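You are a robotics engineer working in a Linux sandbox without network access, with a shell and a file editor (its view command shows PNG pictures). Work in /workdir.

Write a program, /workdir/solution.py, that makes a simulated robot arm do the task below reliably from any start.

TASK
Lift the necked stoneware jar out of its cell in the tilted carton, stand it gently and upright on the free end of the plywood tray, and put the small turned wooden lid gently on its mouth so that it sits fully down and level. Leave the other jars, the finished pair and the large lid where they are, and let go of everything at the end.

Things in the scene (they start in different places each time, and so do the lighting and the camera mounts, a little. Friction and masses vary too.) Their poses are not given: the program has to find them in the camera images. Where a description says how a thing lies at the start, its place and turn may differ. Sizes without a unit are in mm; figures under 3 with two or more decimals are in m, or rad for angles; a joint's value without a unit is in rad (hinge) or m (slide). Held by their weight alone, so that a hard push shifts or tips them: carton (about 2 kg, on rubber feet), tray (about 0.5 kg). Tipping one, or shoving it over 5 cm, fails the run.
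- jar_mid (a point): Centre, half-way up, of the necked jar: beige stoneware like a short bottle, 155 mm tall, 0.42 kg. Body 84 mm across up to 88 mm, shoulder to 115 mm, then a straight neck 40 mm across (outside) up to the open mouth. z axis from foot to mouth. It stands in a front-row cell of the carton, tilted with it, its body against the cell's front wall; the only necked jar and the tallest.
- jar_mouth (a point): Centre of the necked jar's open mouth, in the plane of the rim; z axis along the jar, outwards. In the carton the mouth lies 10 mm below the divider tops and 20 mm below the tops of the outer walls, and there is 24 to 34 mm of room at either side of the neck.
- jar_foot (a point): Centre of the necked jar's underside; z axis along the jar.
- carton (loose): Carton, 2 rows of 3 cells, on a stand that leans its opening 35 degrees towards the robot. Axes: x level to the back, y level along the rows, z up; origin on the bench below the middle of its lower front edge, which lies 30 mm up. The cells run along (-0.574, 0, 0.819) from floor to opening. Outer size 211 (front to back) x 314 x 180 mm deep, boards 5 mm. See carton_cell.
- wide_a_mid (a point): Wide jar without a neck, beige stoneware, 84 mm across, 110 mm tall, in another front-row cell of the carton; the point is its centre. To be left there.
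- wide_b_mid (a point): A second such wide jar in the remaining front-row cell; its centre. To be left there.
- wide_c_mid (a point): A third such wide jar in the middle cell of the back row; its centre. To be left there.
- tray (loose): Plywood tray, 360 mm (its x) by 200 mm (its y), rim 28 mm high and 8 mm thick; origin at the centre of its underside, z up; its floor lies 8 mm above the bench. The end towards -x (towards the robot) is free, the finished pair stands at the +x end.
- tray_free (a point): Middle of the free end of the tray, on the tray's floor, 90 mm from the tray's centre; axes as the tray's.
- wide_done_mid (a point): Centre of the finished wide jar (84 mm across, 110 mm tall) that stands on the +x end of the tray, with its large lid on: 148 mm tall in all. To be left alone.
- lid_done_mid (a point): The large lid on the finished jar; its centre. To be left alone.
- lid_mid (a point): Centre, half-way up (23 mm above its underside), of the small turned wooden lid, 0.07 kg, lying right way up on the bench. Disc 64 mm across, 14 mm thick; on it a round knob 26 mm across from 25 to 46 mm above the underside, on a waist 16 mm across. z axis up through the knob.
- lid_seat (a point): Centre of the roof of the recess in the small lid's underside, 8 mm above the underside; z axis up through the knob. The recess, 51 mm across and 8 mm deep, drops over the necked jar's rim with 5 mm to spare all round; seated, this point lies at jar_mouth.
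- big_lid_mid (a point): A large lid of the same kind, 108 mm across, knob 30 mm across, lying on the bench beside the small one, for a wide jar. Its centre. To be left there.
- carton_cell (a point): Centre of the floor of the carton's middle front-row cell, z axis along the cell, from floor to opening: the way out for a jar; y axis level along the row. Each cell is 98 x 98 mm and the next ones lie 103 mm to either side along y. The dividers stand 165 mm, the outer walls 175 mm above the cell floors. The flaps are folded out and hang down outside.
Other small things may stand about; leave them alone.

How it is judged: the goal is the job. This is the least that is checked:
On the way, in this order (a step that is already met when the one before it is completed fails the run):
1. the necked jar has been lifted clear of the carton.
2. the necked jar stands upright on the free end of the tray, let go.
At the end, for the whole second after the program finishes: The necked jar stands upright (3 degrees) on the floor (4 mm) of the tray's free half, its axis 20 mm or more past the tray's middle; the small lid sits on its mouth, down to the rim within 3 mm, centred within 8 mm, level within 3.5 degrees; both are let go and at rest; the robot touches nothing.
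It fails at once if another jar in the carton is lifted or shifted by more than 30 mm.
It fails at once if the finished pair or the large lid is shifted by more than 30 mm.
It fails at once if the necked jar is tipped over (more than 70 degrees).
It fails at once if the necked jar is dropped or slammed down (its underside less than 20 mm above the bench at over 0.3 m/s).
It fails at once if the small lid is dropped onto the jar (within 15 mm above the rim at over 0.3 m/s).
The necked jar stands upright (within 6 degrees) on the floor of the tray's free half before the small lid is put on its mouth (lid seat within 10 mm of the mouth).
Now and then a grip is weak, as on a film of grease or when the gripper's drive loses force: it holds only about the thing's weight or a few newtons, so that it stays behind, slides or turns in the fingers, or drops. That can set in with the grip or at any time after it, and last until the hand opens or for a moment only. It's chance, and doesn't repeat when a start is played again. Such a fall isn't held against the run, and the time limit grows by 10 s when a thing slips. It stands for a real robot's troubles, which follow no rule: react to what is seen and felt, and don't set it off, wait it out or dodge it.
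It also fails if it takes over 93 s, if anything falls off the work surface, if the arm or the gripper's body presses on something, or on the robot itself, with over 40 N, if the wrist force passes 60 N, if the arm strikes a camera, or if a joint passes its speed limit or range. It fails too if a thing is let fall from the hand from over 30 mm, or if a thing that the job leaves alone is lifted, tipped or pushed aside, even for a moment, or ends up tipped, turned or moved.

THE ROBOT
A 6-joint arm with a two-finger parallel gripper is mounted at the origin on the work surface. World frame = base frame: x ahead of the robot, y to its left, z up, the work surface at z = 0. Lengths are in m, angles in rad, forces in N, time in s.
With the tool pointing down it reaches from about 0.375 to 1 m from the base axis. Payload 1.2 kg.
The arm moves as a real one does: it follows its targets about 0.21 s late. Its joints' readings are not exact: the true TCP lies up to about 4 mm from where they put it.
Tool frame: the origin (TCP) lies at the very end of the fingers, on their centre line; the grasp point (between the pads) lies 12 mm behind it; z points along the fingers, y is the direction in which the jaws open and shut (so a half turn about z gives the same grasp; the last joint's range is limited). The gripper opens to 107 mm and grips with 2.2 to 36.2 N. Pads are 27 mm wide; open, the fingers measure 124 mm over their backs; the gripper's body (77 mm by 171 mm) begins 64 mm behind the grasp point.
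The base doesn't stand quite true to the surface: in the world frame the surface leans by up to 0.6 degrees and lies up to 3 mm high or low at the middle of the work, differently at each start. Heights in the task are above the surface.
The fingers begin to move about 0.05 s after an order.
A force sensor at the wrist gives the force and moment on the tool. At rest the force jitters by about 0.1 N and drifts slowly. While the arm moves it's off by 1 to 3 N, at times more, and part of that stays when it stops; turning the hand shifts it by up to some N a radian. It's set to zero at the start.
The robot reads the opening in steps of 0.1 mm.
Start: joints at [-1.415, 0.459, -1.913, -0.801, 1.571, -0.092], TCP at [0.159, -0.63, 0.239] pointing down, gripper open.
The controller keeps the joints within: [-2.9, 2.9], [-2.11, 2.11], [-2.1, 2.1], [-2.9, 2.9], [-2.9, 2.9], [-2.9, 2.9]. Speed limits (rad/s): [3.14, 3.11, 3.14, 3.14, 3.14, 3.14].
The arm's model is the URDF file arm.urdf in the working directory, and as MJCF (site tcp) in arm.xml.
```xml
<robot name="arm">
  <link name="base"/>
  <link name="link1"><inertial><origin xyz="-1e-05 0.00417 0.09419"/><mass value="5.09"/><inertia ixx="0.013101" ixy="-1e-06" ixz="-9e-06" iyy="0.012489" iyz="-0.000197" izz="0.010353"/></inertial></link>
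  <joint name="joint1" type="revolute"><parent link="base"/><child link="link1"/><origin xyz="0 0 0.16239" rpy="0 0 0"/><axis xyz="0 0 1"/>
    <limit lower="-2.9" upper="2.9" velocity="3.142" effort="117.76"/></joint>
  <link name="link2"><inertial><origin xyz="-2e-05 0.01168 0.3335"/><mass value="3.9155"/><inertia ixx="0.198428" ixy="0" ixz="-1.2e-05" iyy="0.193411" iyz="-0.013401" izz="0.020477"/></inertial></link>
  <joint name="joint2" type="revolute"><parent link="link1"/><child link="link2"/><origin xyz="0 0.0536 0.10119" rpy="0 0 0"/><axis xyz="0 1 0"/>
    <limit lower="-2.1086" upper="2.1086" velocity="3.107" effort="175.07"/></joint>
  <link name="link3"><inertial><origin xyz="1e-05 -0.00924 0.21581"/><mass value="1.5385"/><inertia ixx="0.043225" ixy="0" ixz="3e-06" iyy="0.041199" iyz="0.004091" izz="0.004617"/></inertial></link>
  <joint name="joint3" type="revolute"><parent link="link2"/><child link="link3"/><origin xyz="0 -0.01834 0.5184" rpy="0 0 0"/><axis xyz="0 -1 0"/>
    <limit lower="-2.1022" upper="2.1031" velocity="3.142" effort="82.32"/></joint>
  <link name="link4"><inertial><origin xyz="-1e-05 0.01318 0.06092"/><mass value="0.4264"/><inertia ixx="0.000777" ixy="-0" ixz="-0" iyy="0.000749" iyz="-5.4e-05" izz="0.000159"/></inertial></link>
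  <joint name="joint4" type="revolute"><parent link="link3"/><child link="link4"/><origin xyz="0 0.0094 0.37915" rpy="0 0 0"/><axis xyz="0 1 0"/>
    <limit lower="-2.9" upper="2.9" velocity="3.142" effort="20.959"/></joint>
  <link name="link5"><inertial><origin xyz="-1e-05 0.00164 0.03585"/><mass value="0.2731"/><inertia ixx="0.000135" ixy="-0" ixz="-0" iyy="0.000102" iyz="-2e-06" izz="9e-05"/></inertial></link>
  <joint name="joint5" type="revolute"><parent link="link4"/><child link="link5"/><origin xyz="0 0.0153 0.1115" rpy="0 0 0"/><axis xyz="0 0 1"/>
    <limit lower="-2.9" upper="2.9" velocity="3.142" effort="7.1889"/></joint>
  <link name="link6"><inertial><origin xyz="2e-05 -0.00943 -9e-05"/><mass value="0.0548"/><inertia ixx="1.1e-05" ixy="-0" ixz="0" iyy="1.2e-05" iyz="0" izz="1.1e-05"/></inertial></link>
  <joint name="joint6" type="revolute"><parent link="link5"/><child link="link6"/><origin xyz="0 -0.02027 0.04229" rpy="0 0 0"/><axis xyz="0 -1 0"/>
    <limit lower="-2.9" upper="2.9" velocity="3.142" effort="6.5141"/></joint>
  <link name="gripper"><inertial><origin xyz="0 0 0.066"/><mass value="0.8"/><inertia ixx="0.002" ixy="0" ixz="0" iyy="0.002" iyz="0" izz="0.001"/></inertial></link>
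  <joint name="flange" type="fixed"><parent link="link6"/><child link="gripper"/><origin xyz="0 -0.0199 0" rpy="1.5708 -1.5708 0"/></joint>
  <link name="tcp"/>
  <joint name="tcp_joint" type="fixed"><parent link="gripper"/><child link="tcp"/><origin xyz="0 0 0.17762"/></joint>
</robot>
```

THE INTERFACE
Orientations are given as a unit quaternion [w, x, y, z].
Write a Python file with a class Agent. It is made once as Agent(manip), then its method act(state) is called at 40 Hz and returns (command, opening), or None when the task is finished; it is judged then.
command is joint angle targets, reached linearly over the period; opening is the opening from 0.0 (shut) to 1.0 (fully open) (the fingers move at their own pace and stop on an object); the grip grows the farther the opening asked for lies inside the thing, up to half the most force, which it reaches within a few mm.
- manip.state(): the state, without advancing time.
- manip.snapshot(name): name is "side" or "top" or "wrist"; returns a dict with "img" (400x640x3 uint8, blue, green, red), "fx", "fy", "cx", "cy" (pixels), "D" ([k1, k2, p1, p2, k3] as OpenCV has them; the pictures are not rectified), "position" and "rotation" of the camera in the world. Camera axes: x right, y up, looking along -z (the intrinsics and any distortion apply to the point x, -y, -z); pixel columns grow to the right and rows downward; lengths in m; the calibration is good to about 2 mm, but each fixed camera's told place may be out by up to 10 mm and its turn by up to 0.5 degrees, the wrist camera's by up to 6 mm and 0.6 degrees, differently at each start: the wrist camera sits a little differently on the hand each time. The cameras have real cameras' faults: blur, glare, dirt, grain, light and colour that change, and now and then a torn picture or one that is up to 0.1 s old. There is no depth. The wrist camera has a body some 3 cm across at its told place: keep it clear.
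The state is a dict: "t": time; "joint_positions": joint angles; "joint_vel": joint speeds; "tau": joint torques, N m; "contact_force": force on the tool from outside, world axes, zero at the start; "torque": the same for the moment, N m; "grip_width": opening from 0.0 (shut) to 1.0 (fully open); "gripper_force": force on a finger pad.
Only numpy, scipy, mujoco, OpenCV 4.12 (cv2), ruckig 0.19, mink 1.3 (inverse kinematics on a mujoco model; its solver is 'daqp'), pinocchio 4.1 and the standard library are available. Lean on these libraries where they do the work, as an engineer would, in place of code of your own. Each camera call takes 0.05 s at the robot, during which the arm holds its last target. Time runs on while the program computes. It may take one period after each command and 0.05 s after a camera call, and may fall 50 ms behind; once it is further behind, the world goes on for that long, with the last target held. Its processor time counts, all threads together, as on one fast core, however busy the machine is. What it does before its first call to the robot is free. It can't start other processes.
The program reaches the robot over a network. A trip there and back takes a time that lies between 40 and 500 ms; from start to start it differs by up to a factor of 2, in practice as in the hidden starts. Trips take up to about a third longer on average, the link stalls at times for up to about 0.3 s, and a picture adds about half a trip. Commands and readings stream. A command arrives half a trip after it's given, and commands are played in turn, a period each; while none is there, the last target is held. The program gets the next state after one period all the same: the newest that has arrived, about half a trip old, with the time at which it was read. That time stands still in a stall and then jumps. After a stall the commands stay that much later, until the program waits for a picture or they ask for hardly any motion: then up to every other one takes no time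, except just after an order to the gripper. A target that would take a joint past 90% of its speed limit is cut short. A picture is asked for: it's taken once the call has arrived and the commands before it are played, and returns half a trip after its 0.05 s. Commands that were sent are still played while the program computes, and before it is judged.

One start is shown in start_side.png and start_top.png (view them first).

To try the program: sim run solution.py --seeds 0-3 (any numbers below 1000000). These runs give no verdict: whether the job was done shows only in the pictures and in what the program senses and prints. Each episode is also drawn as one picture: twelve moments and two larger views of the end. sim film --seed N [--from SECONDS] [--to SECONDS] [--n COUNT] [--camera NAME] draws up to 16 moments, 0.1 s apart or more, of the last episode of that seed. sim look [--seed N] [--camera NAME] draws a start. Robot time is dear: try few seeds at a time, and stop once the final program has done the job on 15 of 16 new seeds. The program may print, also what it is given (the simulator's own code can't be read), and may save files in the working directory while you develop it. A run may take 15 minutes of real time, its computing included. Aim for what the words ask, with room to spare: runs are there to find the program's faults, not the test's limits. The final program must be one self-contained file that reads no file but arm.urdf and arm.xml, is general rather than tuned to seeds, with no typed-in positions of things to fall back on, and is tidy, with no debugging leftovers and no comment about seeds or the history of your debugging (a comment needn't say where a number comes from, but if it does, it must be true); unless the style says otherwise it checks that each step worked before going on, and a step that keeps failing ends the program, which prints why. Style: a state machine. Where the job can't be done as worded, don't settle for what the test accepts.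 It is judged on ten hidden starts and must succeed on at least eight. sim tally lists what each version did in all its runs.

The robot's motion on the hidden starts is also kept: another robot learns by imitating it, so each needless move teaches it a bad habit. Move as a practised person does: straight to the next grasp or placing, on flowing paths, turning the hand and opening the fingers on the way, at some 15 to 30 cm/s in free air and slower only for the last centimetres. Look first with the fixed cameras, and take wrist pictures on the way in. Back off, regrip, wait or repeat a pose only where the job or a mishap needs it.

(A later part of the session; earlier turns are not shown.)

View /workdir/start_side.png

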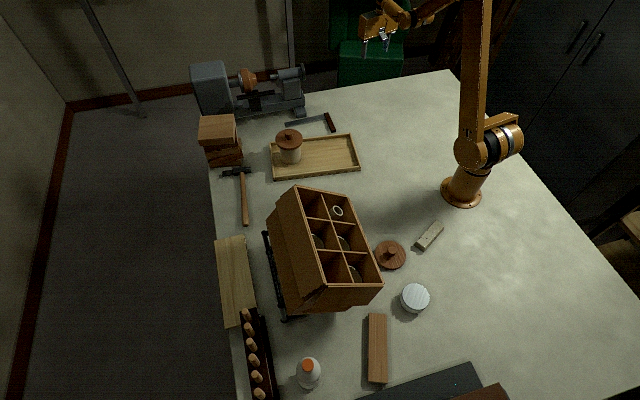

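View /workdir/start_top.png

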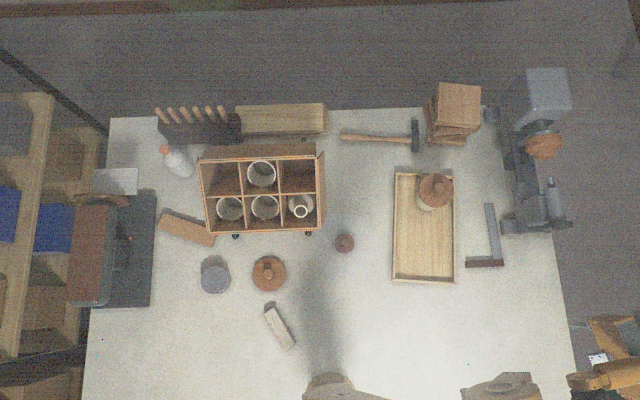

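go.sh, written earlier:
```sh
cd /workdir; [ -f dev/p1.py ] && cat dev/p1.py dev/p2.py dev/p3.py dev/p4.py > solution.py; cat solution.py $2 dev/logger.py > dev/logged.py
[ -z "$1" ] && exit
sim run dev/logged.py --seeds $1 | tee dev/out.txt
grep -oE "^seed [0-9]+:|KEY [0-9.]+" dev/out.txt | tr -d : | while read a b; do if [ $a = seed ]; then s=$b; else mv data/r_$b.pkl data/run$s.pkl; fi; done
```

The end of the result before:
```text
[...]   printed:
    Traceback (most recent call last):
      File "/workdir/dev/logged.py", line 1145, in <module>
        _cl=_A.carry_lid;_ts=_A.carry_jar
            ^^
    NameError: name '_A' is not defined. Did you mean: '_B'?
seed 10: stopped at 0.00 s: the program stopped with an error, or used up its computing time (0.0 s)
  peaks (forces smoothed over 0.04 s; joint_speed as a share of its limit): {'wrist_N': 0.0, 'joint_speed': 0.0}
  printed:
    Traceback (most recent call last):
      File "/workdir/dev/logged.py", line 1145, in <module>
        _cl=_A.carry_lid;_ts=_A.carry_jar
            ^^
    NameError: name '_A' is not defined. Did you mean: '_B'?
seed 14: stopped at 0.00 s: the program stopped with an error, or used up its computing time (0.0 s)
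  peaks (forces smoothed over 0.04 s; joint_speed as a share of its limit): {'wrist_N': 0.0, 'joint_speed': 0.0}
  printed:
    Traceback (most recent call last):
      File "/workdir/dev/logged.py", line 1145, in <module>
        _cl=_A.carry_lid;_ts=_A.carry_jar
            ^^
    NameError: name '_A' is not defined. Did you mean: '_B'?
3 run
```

```bash
cd /workdir; sed -i 's/_A\./_B./g' dev/inject.py; bash dev/go.sh 5,10,14 dev/inject.py; wc -l solution.py; awk 'length>120{print FILENAME":"FNR": "length}' solution.py
```

```bash
cd /workdir; sed -n 1,75p solution.py; sed -n '/^class Dropped/,/# States/p' solution.py
```

```bash
cd /workdir; sed -n '/# States/,$p' solution.py
```

```text
seed 5: ran (23.14 s, 0.33 s of it while the program computed)
  peaks (forces smoothed over 0.04 s; joint_speed as a share of its limit): {'wrist_N': 12.93, 'joint_speed': 0.36}
  printed:
    INJECT ('stand_jar', 0.05) 11.7667 [ 0.38  -0.231  0.169]
    11.9 s: the jar slipped out of the fingers; next: looking for the jar.
    touch 1.2 margin 6 tilt 4
    lid off [ 0.6  0.5 -0. ]
    Done: the jar stands on the tray with its lid on.
    KEY 0.30879 survey 0.0 reach_jar 0.6 grasp_jar 5.8 carry_jar 7.5 stand_jar 11.5 find_jar 11.9 reach_lid 13.2 grasp_lid 15.2 carry_lid 16.6 seat_lid 19.0 check 20.7
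seed 10: ran (25.99 s, 1.77 s of it while the program computed)
  peaks (forces smoothed over 0.04 s; joint_speed as a share of its limit): {'wrist_N': 7.23, 'joint_speed': 0.4}
  printed:
    touch -2.7 margin 7 tilt 0
    13.2 s: the jar is not standing where it was put; next: looking for the jar.
    INJECT ('carry_lid', 1.9) 20.0417 [ 0.469 -0.258  0.221]
    20.2 s: the lid slipped out of the fingers; next: looking for the lid.
    20.6 s: the lid is not lying right way up anywhere below the hand; next: looking for the lid.
    23.2 s: the lid is not lying right way up anywhere below the hand; next: looking for the lid.
    23.5 s: the lid is not lying right way up anywhere below the hand; next: looking for the lid.
    24.0 s: the lid is not lying right way up anywhere below the hand; next: looking for the lid.
    24.3 s: the lid is not lying right way up anywhere below the hand; next: looking for the lid.
    Gave up looking for the lid: 5 tries failed, the last because the lid is not lying right way up anywhere below the hand.
    KEY 0.34439 survey 0.0 reach_jar 0.5 grasp_jar 5.1 carry_jar 6.8 stand_jar 10.6 find_jar 13.2 reach_lid 14.6 grasp_lid 16.7 carry_lid 18.1 find_lid 20.2 find_lid 20.6 find_lid 23.2 find_lid 23.5 find_lid 24.0
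seed 14: ran (16.37 s, 0.78 s of it while the program computed)
  peaks (forces smoothed over 0.04 s; joint_speed as a share of its limit): {'wrist_N': 5.76, 'joint_speed': 0.38}
  printed:
    INJECT jar on bench
    11.1 s: the jar slipped out of the fingers; next: looking for the jar.
    12.4 s: the jar is not standing upright anywhere below the hand; next: looking for the jar.
    13.1 s: the jar is not standing upright anywhere below the hand; next: looking for the jar.
    13.7 s: the jar is not standing upright anywhere below the hand; next: looking for the jar.
    14.3 s: the jar is not standing upright anywhere below the hand; next: looking for the jar.
    15.0 s: the jar is not standing upright anywhere below the hand; next: looking for the jar.
    Gave up looking for the jar: 5 tries failed, the last because the jar is not standing upright anywhere below the hand.
    KEY 0.32335 survey 0.0 reach_jar 0.6 grasp_jar 5.5 carry_jar 7.3 find_jar 11.1 find_jar 12.4 find_jar 13.1 find_jar 13.7 find_jar 14.3
seed 5 drawn, picture: /workdir/pics/film_46_5.png
seed 10 drawn, picture: /workdir/pics/film_46_10.png
seed 14 drawn, picture: /workdir/pics/film_46_14.png
3 run
1128 solution.py
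solution.py:326: 127
solution.py:822: 122
solution.py:889: 123
solution.py:911: 123
solution.py:948: 125
solution.py:1100: 122
```

```text
"""Take the necked jar out of the tilted carton, stand it on the tray and put the small lid on it.

The top camera finds the things, the wrist camera (calibrated against the fingers) measures
them from close by, and the wrist force sensor ends each set-down. Agent is the state machine.
"""
from collections import Counter, deque
from enum import Enum
from functools import cache, cached_property
from itertools import chain

import cv2
import mink
import mujoco
import numpy as np
import ruckig
from scipy.interpolate import BPoly, PchipInterpolator
from scipy.spatial.transform import Rotation

cv2.setNumThreads(1)

PERIOD = 0.025
FAST, NEAR, CREEP = 0.28, 0.09, 0.014  # m/s: in free air, close to things, feeling for contact
ACCELERATION = 0.7
MAX_TRIES = 5
UP = np.array([0.0, 0.0, 1.0])

# Gripper
STROKE = 0.107
SQUEEZE = 18.0  # N on a pad in a sound grip
NECK_DEPTH = 0.033  # of the TCP below the jar's mouth
NECK_OPENING, KNOB_OPENING = 0.053, 0.050
# Balls (x, y, z, radius) in the tool frame that cover fingers, body, camera and flange.
FINGER_BALLS = np.array([(0, y, z, 0.014) for y in (-0.025, 0.025) for z in (-0.01, -0.035, -0.06)])
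BODY_BALLS = np.array([(x, y, z, 0.025) for x in (-0.018, 0.018) for y in (-0.066, -0.022, 0.022, 0.066)
                       for z in (-0.096, -0.135)]
                      + [(0.084, 0.006, -0.156, 0.03), (0, 0, -0.18, 0.04), (0, 0, -0.22, 0.04)])
HAND_BALLS = np.vstack([FINGER_BALLS, BODY_BALLS])
# The same in the frame of link 4, for the wrist, which juts out beyond the hand when it is folded.
WRIST_BALLS = np.array([(0, y, 0, 0.043) for y in (-0.06, -0.02, 0.02)] + [(0, 0.015, z, 0.037) for z in (0.06, 0.11)])
# Outline of the open finger at +y as the wrist camera sees it, in the tool frame:
# (from, to, number of samples), running clockwise round the finger in the picture.
FINGER_OUTLINE = [
    ((-0.0130, 0.0535, -0.0420), (-0.0122, 0.0535, -0.0020), 14),
    ((-0.0105, 0.0535, 0.0), (0.0105, 0.0535, 0.0), 12),
    ((0.0130, 0.0572, 0.0012), (0.0130, 0.0610, 0.0012), 5),
    ((0.0130, 0.0620, -0.0020), (0.0148, 0.0620, -0.0700), 22),
    ((0.0150, 0.0660, -0.0750), (0.0150, 0.0800, -0.0750), 8),
]

# Carton. Its frame here: x up the slope to the back row, y along the rows, z along the cells,
# origin at the middle of the lower front edge.
CARTON_TILT = np.radians(35)
CARTON_LIFT = 0.030
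CARTON_SIZE = np.array([0.211, 0.314, 0.180])
CARTON_FLAPS = np.array([0.010, 0.025, 0.0])  # how far they stand off the walls
BOARD = 0.005
CELL_PITCH = 0.103
DIVIDER_TOP = 0.170

# Jars, lids, tray
JAR_HEIGHT, JAR_RADIUS, NECK_RADIUS = 0.155, 0.042, 0.020
RIM_RADII = (0.0150, 0.0197)  # inner and outer edge, as they show in the pictures
# Balls in the tool frame that cover the held jar's body.
JAR_BALLS = np.array([(0.027 * np.cos(a), 0.027 * np.sin(a), z, 0.018)
                      for a in np.arange(8) * np.pi / 4 for z in (0.045, 0.078, 0.110)])
LID_RADIUS, LID_THICKNESS, LID_RECESS = 0.032, 0.014, 0.008
KNOB_RADIUS, KNOB_BOTTOM, KNOB_TOP = 0.013, 0.025, 0.046
ROUNDING = 0.001  # by how much the lid's outline falls short of these radii in the pictures
BIG_LID_RADIUS = 0.054
TRAY_SIZE = np.array([0.360, 0.200])
TRAY_RIM, TRAY_FLOOR, TRAY_FREE = 0.028, 0.008, 0.090


# ---------------------------------------------------------------- geometry

class Dropped(Exception):
    """The fingers have lost what they held."""


class Stuck(Exception):
    """The job cannot go on."""


class Robot:
    """The arm, the gripper and the cameras. Methods that take time yield once a period."""

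    def __init__(self, manip):
        self.manip = manip
        self.kinematics = Kinematics()
        self.state = manip.state()
        self.joints = np.array(self.state["joint_positions"])
        self.pose = None
        self.opening = STROKE
        self.held_width = None
        self.squeezes = deque(maxlen=5)
        self.forces = deque(maxlen=16)
        self.told_mount = self.mount = None

    def sense(self, state):
        if state["t"] > self.state["t"] or not self.forces:
            self.forces.append(np.array(state["contact_force"]))
            self.squeezes.append(state["gripper_force"])
        self.state = state

    def hand(self):
        return self.kinematics.forward(self.state["joint_positions"])

    def width(self):
        return self.state["grip_width"] * STROKE

    def force(self, count=2):
        return np.mean(list(self.forces)[-count:], axis=0)

    def grip_is_weak(self):
        return len(self.squeezes) == self.squeezes.maxlen and max(self.squeezes) < 0.9 * SQUEEZE

    def hand_is_empty(self):
        unloaded = len(self.squeezes) >= 2 and max(self.squeezes[-1], self.squeezes[-2]) < 0.1
        return unloaded or self.width() < self.held_width - 0.003

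    def tick(self):
        yield
        if self.held_width and self.hand_is_empty():
            self.held_width, self.opening = None, self.held_width + 0.014
            raise Dropped

    def aim(self, pose):
        self.pose, self.joints = pose, self.kinematics.inverse(pose, self.joints)
        if np.linalg.norm(self.kinematics.forward(self.joints)[0] - pose[:3]) > 0.01:
            raise Stuck("the hand's path leaves the arm's reach")

    def halt(self):
        """Give up the lead that the target has over the hand."""
        self.aim(np.r_[self.hand()[0], self.pose[3:]])

    def follow(self, curve, pose):
        """Move along a joint curve that ends at the pose."""
        for joints in even_pace(self.kinematics, curve):
            self.joints = joints
            yield
        self.pose = pose

    def move(self, *waypoints):
        for pose in flowing_path(self.pose, waypoints):
            self.aim(pose)
            yield from self.tick()

    def arrive(self, within):
        for _ in range(40):
            if np.linalg.norm(self.hand()[0] - self.pose[:3]) < within:
                break
            yield from self.tick()

    def reach_in(self, *waypoints):
        """Move in among things. Stops and returns False if the hand meets something."""
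        free = self.force(6)
        for _ in chain(self.move(*waypoints), self.arrive(0.003)):
            if np.linalg.norm(self.force() - free) > 7.0:
                self.halt()
                return False
            yield
        return True

    def carry(self, waypoints, turn_back):
        """Carry the thing off. If the grip weakens in the first `turn_back`, put it back and return False."""
        grasp = self.pose
        for _ in self.move(*waypoints):
            if self.grip_is_weak() and np.linalg.norm(self.pose[:3] - grasp[:3]) < turn_back:
                yield from self.reach_in((backed(grasp, 0.001), NEAR))
                return False
            yield
        return True

    def lower(self, pose, margin, load):
        """Go down to the pose, creeping within `margin` of it, until the thing in hand presses with `load`.

        Returns how far above the pose that was felt, or None if it was not.
        """
        steps = self.move((shifted(pose, (margin + 0.002) * UP), NEAR), (shifted(pose, -(margin + 0.004) * UP), CREEP))
        for _ in chain(steps, self.arrive(0.001)):
            free = np.median(np.array(self.forces)[:10, 2])
            above = self.hand()[0][2] - pose[2]
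            if self.force()[2] - free > (load if above < margin + 0.006 else load + 3.0):
                self.halt()
                return above
            yield
        return None

    def grip(self, width):
        """Close on a thing of that width. Returns whether it is between the fingers.

        They are sent only a little way into it, so that they do not snap shut over it if it slips.
        """
        self.opening = width - 0.007
        widths = deque(maxlen=3)
        for _ in range(40):
            read_at = self.state["t"]
            yield
            if self.state["t"] > read_at:
                widths.append(self.width())
            if len(widths) == 3 and np.ptp(widths) < 0.0003 and self.state["gripper_force"] > 0.3:
                break
        self.squeezes.clear()
        self.held_width = self.width() if abs(self.width() - width) < 0.003 else None
        return self.held_width is not None

    def release(self, opening):
        self.held_width, self.opening = None, opening
        for _ in range(60):
            yield
            if self.width() > opening - 0.008:
                return
        raise Stuck("the fingers do not open")

    def look(self, camera):
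        view = View(self.manip.snapshot(camera))
        self.sense(self.manip.state())
        return view

    def calibrate(self):
        """Find the wrist camera's true mount while the hand is at rest and open. Returns success."""
        def mount():
            view, (place, axes) = self.look("wrist"), self.hand()
            self.told_mount = view.position, view.axes = (view.position - place) @ axes, axes.T @ view.axes
            self.mount = calibrate_mount(view)
            return self.mount and -self.mount[0] @ self.mount[1]
        return agreed(mount, 0.001) is not None

    def wrist_view(self):
        """A wrist picture with the calibrated camera pose."""
        view = self.look("wrist")
        axes = view.axes @ self.told_mount[1].T
        place = view.position - axes @ self.told_mount[0]
        view.position, view.axes, view.hand = place + axes @ self.mount[0], axes @ self.mount[1], (place, axes)
        across = self.width() / 2 + np.array([-0.001, 0.010])
        corners = np.reshape([grid([-0.016, 0.016], across, z) for z in (0.002, -0.075)], (-1, 3))
        view.fingers = [place + (corners * [1, side, 1]) @ axes.T for side in (-1, 1)]
        return view


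def first_found(results):
    return next((result for result in results if result is not None), None)


def agreed(measure, tolerance, tries=5):
    """Measure until two results agree, which a torn or stale picture's does not. None if none do."""
    results = []
    for _ in range(tries):
        result = measure()
        if result is None:
            continue
        if any(np.linalg.norm(result - other) < tolerance for other in results):
            return result
        results.append(result)
    return None


# ---------------------------------------------------------------- the job

class State(Enum):
    SURVEY = "finding the things"
    REACH_JAR = "reaching for the jar"
    GRASP_JAR = "grasping the jar"
    CARRY_JAR = "carrying the jar"
    STAND_JAR = "standing the jar on the tray"
    FIND_JAR = "looking for the jar"
    REACH_LID = "reaching for the lid"
    GRASP_LID = "grasping the lid"
    CARRY_LID = "carrying the lid"
    SEAT_LID = "seating the lid"
    FIND_LID = "looking for the lid"
    CHECK = "checking the lid's seat"
    DONE = "done"


class Agent:
    """Each state is a generator method of the same name that returns the next state."""

    def __init__(self, manip):
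        self.robot = Robot(manip)
        self.carton = None  # x, y, bench height, heading
        self.tray = None  # centre of the underside, heading
        self.mouth = None  # centre of the necked jar's rim
        self.lid = None  # centre of the small lid's underside
        self.lid_in_hand = None  # the same in the tool frame, while it is held
        self.jar_in_carton = True
        self.jar_on_tray = False
        self.felt_seat = False  # whether the lid last touched down at the height of its seat
        self.trouble = None
        self.machine = self.run()

    def act(self, state):
        self.robot.sense(state)
        if next(self.machine, State.DONE) is State.DONE:
            return None
        return self.robot.joints, self.robot.opening / STROKE

    def run(self):
        state, tries = State.SURVEY, Counter()
        try:
            while state is not State.DONE:
                tries[state] += 1
                if tries[state] > MAX_TRIES:
                    raise Stuck(f"{MAX_TRIES} tries failed, the last because {self.trouble}")
                try:
                    state = yield from getattr(self, state.name.lower())()
                except Dropped:
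                    state = self.dropped()
            print("Done: the jar stands on the tray with its lid on.")
        except Stuck as reason:
            print(f"Gave up {state.value}: {reason}.")

    def retry(self, state, trouble):
        print(f"{self.robot.state['t']:.1f} s: {trouble}; next: {state.value}.")
        self.trouble = trouble
        return state

    def dropped(self):
        robot = self.robot
        hand = robot.hand()[0]
        if robot.pose[2] < hand[2] - np.linalg.norm(robot.pose[:2] - hand[:2]):
            robot.halt()
        if self.jar_on_tray:
            self.lid = np.r_[hand[:2], self.ground(hand)]
            return self.retry(State.FIND_LID, "the lid slipped out of the fingers")
        off_cell = np.linalg.norm(((hand - self.mouth) @ carton_frame(self.carton)[1])[:2])
        self.jar_in_carton = self.jar_in_carton and off_cell < 0.025
        return self.retry(State.REACH_JAR if self.jar_in_carton else State.FIND_JAR, "the jar slipped out of the fingers")

    # What is where

    def tray_spot(self, end):
        """The middle of the tray's free (-1) or finished (1) end, on its floor."""
        centre, heading = self.tray
        return centre + turn(heading) @ [end * TRAY_FREE, 0, TRAY_FLOOR]

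    def ground(self, point):
        """Height of the bench or the tray's floor below the point."""
        centre, heading = self.tray
        if (np.abs((point - centre) @ turn(heading))[:2] < TRAY_SIZE / 2).all():
            return centre[2] + TRAY_FLOOR
        return (centre[2] + self.carton[2]) / 2

    def stands_on_free_end(self, mouth):
        foot = (mouth - JAR_HEIGHT * UP - self.tray_spot(-1)) @ turn(self.tray[1])
        return bool((np.abs(foot) < [0.035, 0.045, 0.012]).all())

    # Planning

    def gap(self, centres, radii):
        """The least gap between these balls and the carton or the jars on the tray."""
        origin, axes = carton_frame(self.carton)
        beyond = np.abs((centres - origin) @ axes - CARTON_SIZE * [0.5, 0, 0.5]) - CARTON_SIZE / 2 - CARTON_FLAPS
        gaps = [np.linalg.norm(np.maximum(beyond, 0), axis=-1)]
        posts = [(self.tray_spot(1), BIG_LID_RADIUS + 0.02, 0.16)]
        if self.jar_on_tray:
            posts += [(self.mouth, NECK_RADIUS, self.mouth[2]), (self.mouth, JAR_RADIUS, self.mouth[2] - 0.05)]
        for place, radius, top in posts:
            aside = np.linalg.norm(centres[..., :2] - place[:2], axis=-1) - radius
            gaps.append(np.hypot(np.maximum(aside, 0), np.maximum(centres[..., 2] - top, 0)))
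        return (np.min(gaps, axis=0) - radii).min()

    def clearance(self, poses, balls, needed=0.0):
        """The least gap of hand and wrist over neighbouring poses; -1 if under `needed` or out of reach."""
        gap = self.gap(poses[:, None, :3] + balls[:, :3] @ hand_axes(poses).transpose(0, 2, 1), balls[:, 3])
        wrist = self.robot.kinematics.wrist_balls(poses) if gap >= needed else None
        return -1.0 if wrist is None else min(gap, self.gap(wrist, WRIST_BALLS[:, 3]))

    def choose(self, options, path_of, balls, gaps):
        """The first option whose path keeps the first of the gaps, or failing that the next gap."""
        for needed in gaps:
            for option in options:
                if self.clearance(np.array(list(path_of(option))), balls, needed) >= needed:
                    return option
        raise Stuck("there is no free way for the hand within the arm's reach")

    def route(self, leave, arrive, balls=HAND_BALLS):
        """Waypoints from one pose to the other: straight, or by the shortest detour that is free."""
        back = -turn(self.carton[3])[:, 0]
        vias = [shifted((leave + part * (arrive - leave)) * [1, 1, 1, 1, lean, 1], bow * way)
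                for lean in (1.0, 0.4) for part in (0.35, 0.5, 0.7) for bow in (0.03, 0.06, 0.10, 0.14)
                for way in (UP, back, 0.7 * (UP + back), -back)]
        vias.sort(key=lambda via: np.linalg.norm(via[:3] - leave[:3]) + np.linalg.norm(via[:3] - arrive[:3]))
        routes = [[(arrive, FAST)]] + [[(via, FAST), (arrive, FAST)] for via in vias]
        at_ends = min(self.clearance(pose[None], balls) for pose in (leave, arrive))
        gaps = np.clip(at_ends - 0.005, 0.008, [0.025, 0.015, 0.008])
        return self.choose(routes, lambda route: flowing_path(leave, route, 0.12), balls, gaps)

    def way_in(self, pose):
        """The joint curve from the start to a pose over the carton, arched enough to clear it."""
        kinematics = self.robot.kinematics
        for lead in (0.10, 0.14, 0.18, 0.22, 0.26):
            curve = folding_curve(kinematics, self.robot.joints, pose, lead)
            hands = map(kinematics.forward, curve(np.linspace(0, 1, 40)))
            if self.gap(np.array([place + HAND_BALLS[:, :3] @ axes.T for place, axes in hands]), HAND_BALLS[:, 3]) > 0.033:
                return curve
        raise Stuck("there is no free way to the carton")

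    def roomy(self, poses, approach):
        """The first of the poses that the hand can come to freely along its fingers."""
        return self.choose(poses, lambda pose: (pose, backed(pose, approach)), BODY_BALLS, (0.022, 0.014, 0.006))

    def neck_grasp(self):
        """Along the jar; in the carton one finger is below the neck, so that the jar cannot swing."""
        if self.jar_in_carton:
            return backed(np.r_[self.mouth, self.carton[3], CARTON_TILT, np.pi / 2], -NECK_DEPTH)
        return self.roomy([np.r_[self.mouth - NECK_DEPTH * UP, bearing(self.mouth), 0, spin]
                           for spin in (np.pi / 2, np.pi / 4, 0)], 0.09)

    def knob_grasp(self, angles):
        return backed(np.r_[self.lid + (KNOB_BOTTOM + KNOB_TOP) / 2 * UP, angles], -0.011)

    def knob_angles(self):
        """Jaws level, the hand turned and leant no more than the carton's overhang and the jars require."""
        pose = self.robot.pose
        twist = pose[3] + pose[5] - bearing(pose)
        options = [(side, tilt) for side in np.radians(np.arange(-90, 91, 15)) for tilt in np.radians(np.arange(0, 41, 4))]
        options.sort(key=lambda option: option[1] + 0.1 * abs(option[0] - twist))
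        return self.roomy([self.knob_grasp([bearing(self.lid) + side, tilt, 0]) for side, tilt in options], 0.06)[3:]

    def lid_on_mouth(self, angles):
        """The hand's pose that puts the held lid's seat on the jar's mouth."""
        pose = np.r_[self.mouth - LID_RECESS * UP, angles]
        return shifted(pose, -hand_axes(pose) @ self.lid_in_hand)

    # States
```

```text
    # States

    def survey(self):
        robot = self.robot
        yield
        look = cache(robot.look)

        def find(finder, *known):
            return first_found(finder(look(camera), *known) for camera in ("top", "side"))

        self.carton = find(find_carton)
        if self.carton is None:
            return self.retry(State.SURVEY, "the carton is not to be seen")
        self.mouth, self.tray = find(find_necked_jar, self.carton), find(find_tray, self.carton)
        self.lid = find_small_lid(look("top"), self.carton)  # if hidden, the wrist camera looks for it later
        if self.mouth is None or self.tray is None:
            return self.retry(State.SURVEY, "the necked jar or the tray is not to be seen")
        if not robot.calibrate():
            return self.retry(State.SURVEY, "the wrist camera does not show the fingers")
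        return State.REACH_JAR

    def reach_jar(self):
        robot = self.robot
        hover = backed(self.neck_grasp(), NECK_DEPTH + 0.06)
        robot.opening = NECK_OPENING
        first = robot.pose is None
        yield from robot.follow(self.way_in(hover), hover) if first else robot.move((hover, FAST))
        yield from robot.arrive(0.008)
        mouth = agreed(lambda: measure_mouth(robot.wrist_view(), self.mouth, turn(*hover[3:]), (0.026, 0.026, 0.005)), 0.003)
        if mouth is None:
            return self.retry(State.REACH_JAR, "the wrist camera does not show the jar's mouth")
        if first:  # what the top camera was out by holds for the other things too
            shift = mouth - self.mouth
            self.carton, self.tray = self.carton + np.r_[shift, 0], (self.tray[0] + shift, self.tray[1])
            self.lid = None if self.lid is None else self.lid + shift
        self.mouth = mouth
        return State.GRASP_JAR

    def grasp_jar(self):
        robot = self.robot
        grasp = self.neck_grasp()
        if not (yield from robot.reach_in((backed(grasp, NECK_DEPTH + 0.035), 1.3 * NEAR), (grasp, NEAR))):
            return self.retry(State.REACH_JAR, "the fingers met something on the way to the neck")
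        if not (yield from robot.grip(2 * NECK_RADIUS)):
            yield from robot.release(NECK_OPENING)
            return self.retry(State.REACH_JAR, "the fingers did not close on the neck")
        return State.CARRY_JAR

    def carry_jar(self):
        robot = self.robot
        grasp, spot = robot.pose, self.tray_spot(-1)
        out = backed(grasp, 0.08)
        if self.jar_in_carton:
            out = shifted(backed(grasp, CARTON_SIZE[2] + 0.03), 0.007 * carton_frame(self.carton)[1][:, 0])
        hover = np.r_[spot + (JAR_HEIGHT + 0.006) * UP, bearing(spot), 0, grasp[5]]
        route = self.route(out, shifted(hover, 0.03 * UP), np.vstack([HAND_BALLS, JAR_BALLS]))
        if not (yield from robot.carry([(out, 0.2), *route, (hover, NEAR)], 0.15 if self.jar_in_carton else 0.04)):
            yield from robot.release(NECK_OPENING)
            return self.retry(State.REACH_JAR, "the grip was too weak to carry the jar")
        self.jar_in_carton = False
        return State.STAND_JAR

    def stand_jar(self):
        robot = self.robot
        rim = np.r_[robot.pose[:2], self.tray_spot(-1)[2] + JAR_HEIGHT]

        def grip_depth():
            """How far the mouth is above the TCP: less than at first if the jar has slid."""
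            view = robot.wrist_view()
            place, axes = view.hand
            mouth = measure_mouth(view, place + 0.02 * UP, axes, (0.004, 0.0005, 0.02), least_support=0.5)
            return None if mouth is None else mouth[2] - place[2]

        depth = grip_depth() or grip_depth()
        depth, margin = (0.025, 0.016) if depth is None else (depth, 0.007)
        above = yield from robot.lower(np.r_[rim - depth * UP, robot.pose[3:]], margin, 2.5)
        if above is None or above > margin + 0.006:
            yield from robot.arrive(0.001)
            if robot.hand()[0][2] + (grip_depth() or depth) > rim[2] + 0.008:
                return self.retry(State.STAND_JAR, "the jar's foot has not come down on the tray")
        yield from robot.release(NECK_OPENING + 0.012)
        mouth = agreed(lambda: measure_mouth(robot.wrist_view(), rim, np.eye(3), (0.008, 0.008, 0.01),
                                             least_support=0.5), 0.0025)
        if mouth is None or not self.stands_on_free_end(mouth):
            return self.retry(State.FIND_JAR, "the jar is not standing where it was put")
        return self.jar_placed(mouth)

    def jar_placed(self, mouth):
        self.mouth, self.jar_on_tray = mouth, True
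        self.tray[0][2] = mouth[2] - JAR_HEIGHT - TRAY_FLOOR
        return State.FIND_LID if self.lid is None else State.REACH_LID

    def find_jar(self):
        robot = self.robot
        robot.opening = NECK_OPENING + 0.012
        guess = np.r_[backed(robot.pose, -0.06)[:2], self.ground(robot.pose[:3]) + JAR_HEIGHT]
        yield from robot.move((shifted(robot.pose, max(guess[2] + 0.06 - robot.pose[2], 0) * UP), FAST))
        yield from robot.arrive(0.003)
        mouth = agreed(lambda: measure_mouth(robot.wrist_view(), guess, np.eye(3), (0.09, 0.09, 0.004)), 0.002, 3)
        if mouth is None:
            return self.retry(State.FIND_JAR, "the jar is not standing upright anywhere below the hand")
        if self.stands_on_free_end(mouth):
            return self.jar_placed(mouth)
        self.mouth = mouth
        return State.REACH_JAR

    def approach(self, hover):
        """Go to a pose above the lid, first rising clear of the jar if the fingers are at its neck."""
        robot = self.robot
        leave = robot.pose
        if np.linalg.norm(leave[:2] - self.mouth[:2]) < 0.04:
            leave = shifted(leave, max(self.mouth[2] + 0.04 - leave[2], 0) * UP)
        waypoints = [(hover, FAST)]
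        if np.linalg.norm(leave[:2] - hover[:2]) > 0.06:
            waypoints = [(leave, FAST), *self.route(leave, hover)]
        for _ in robot.move(*waypoints):
            if np.linalg.norm(robot.hand()[0] - self.mouth) > 0.05:
                robot.opening = KNOB_OPENING
            yield
        yield from robot.arrive(0.008)

    def reach_lid(self):
        robot = self.robot
        if self.lid[2] < self.mouth[2] / 2:
            self.lid[2] = self.ground(self.lid)
        yield from self.approach(backed(self.knob_grasp(self.knob_angles()), 0.055))
        lid = agreed(lambda: measure_lid(robot.wrist_view(), self.lid, 0.03, 0.002), 0.002)
        if lid is None:
            return self.retry(State.FIND_LID, "the wrist camera does not show the lid")
        self.lid = lid
        return State.GRASP_LID

    def grasp_lid(self):
        robot = self.robot
        grasp = self.knob_grasp(robot.pose[3:])
        if not (yield from robot.reach_in((backed(grasp, 0.035), 1.3 * NEAR), (grasp, NEAR))):
            return self.retry(State.REACH_LID, "the fingers met something on the way to the knob")
        if not (yield from robot.grip(2 * KNOB_RADIUS)):
            yield from robot.release(KNOB_OPENING)
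            return self.retry(State.REACH_LID, "the fingers did not close on the knob")
        place, axes = robot.hand()
        self.lid_in_hand = (self.lid - place) @ axes * [1, 0, 1]
        return State.CARRY_LID

    def carry_lid(self):
        robot = self.robot
        heading = robot.pose[3] - bearing(robot.pose) + bearing(self.mouth)
        seated = self.roomy([self.lid_on_mouth([heading + extra, *robot.pose[4:]])
                             for extra in np.radians([0, 30, -30, 60, -60, 90])], 0.07)
        leave, over = backed(robot.pose, 0.05), shifted(seated, 0.055 * UP)
        edge = self.lid_in_hand + circle(LID_RADIUS - 0.008, LID_THICKNESS / 2, 10)[0] @ hand_axes(robot.pose)
        balls = np.vstack([HAND_BALLS, np.c_[edge, np.full(len(edge), 0.011)]])
        waypoints = [(leave, FAST), *self.route(leave, over, balls), (shifted(seated, 0.035 * UP), NEAR)]
        if not (yield from robot.carry(waypoints, 0.035)):
            yield from robot.release(KNOB_OPENING)
            return self.retry(State.REACH_LID, "the grip was too weak to carry the lid")
        return State.SEAT_LID

    def seat_lid(self):
        robot = self.robot
        view = robot.wrist_view()
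        place, axes = view.hand
        expected, margin = place + axes @ self.lid_in_hand, 0.006
        lid = measure_lid(view, expected - 0.008 * UP, 0.0002, 0.016)
        if lid is None:
            margin = 0.02
        elif lid[2] < expected[2] - 0.004:  # it has slid down in the fingers
            self.lid_in_hand, margin = (lid - place) @ axes, 0.01
        above = yield from robot.lower(self.lid_on_mouth(robot.pose[3:]), margin, 1.5)
        self.felt_seat = above is not None and above < 0.004
        yield from robot.release(KNOB_OPENING)
        return State.CHECK

    def find_lid(self):
        robot = self.robot
        robot.opening = KNOB_OPENING
        if self.lid is None:  # look over the bench in front of the carton and under its overhang
            origin, axes = carton_frame(self.carton)
            ahead = origin + 1.6 * CARTON_SIZE[2] * axes[:, 2]
            outlook = np.r_[ahead[:2] + 0.25 * (self.mouth - ahead)[:2], self.mouth[2] + 0.06]
            yield from self.approach(self.roomy([np.r_[outlook, bearing(outlook), tilt, 0] for tilt in (0.4, 0.2, 0)], 0))
        yield from robot.arrive(0.002)
        view = robot.wrist_view()
        if self.lid_on_jar(view) is not None:
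            return State.CHECK
        tiles = sorted(box((0.28, 0.28, 0), [0.07] * 3).reshape(-1, 3), key=np.linalg.norm)
        guesses = (np.r_[place[:2], self.ground(place)] for place in robot.pose[:3] + tiles)
        self.lid = first_found(measure_lid(view, guess, 0.036, 0.002, least_support=0.75) for guess in guesses)
        if self.lid is None:
            return self.retry(State.FIND_LID, "the lid is not lying right way up anywhere below the hand")
        return State.REACH_LID

    def lid_on_jar(self, view):
        return measure_lid(view, self.mouth - LID_RECESS * UP, 0.024, 0.001)

    def check(self):
        robot = self.robot
        self.lid = self.mouth - LID_RECESS * UP
        yield from robot.move((backed(self.knob_grasp(robot.pose[3:]), 0.06), FAST))
        yield from robot.arrive(0.008)
        self.lid = agreed(lambda: self.lid_on_jar(robot.wrist_view()), 0.0015)
        felt_seat, self.felt_seat = self.felt_seat, False
        if self.lid is None:
            self.lid = self.tray_spot(-1)
            return self.retry(State.FIND_LID, "the lid is not on the jar")
        if np.linalg.norm((self.lid - self.mouth)[:2]) > (0.007 if felt_seat else 0.004):
            self.lid[2] += LID_RECESS / 2
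            return self.retry(State.REACH_LID, "the lid does not sit down on the rim")
        return State.DONE
```

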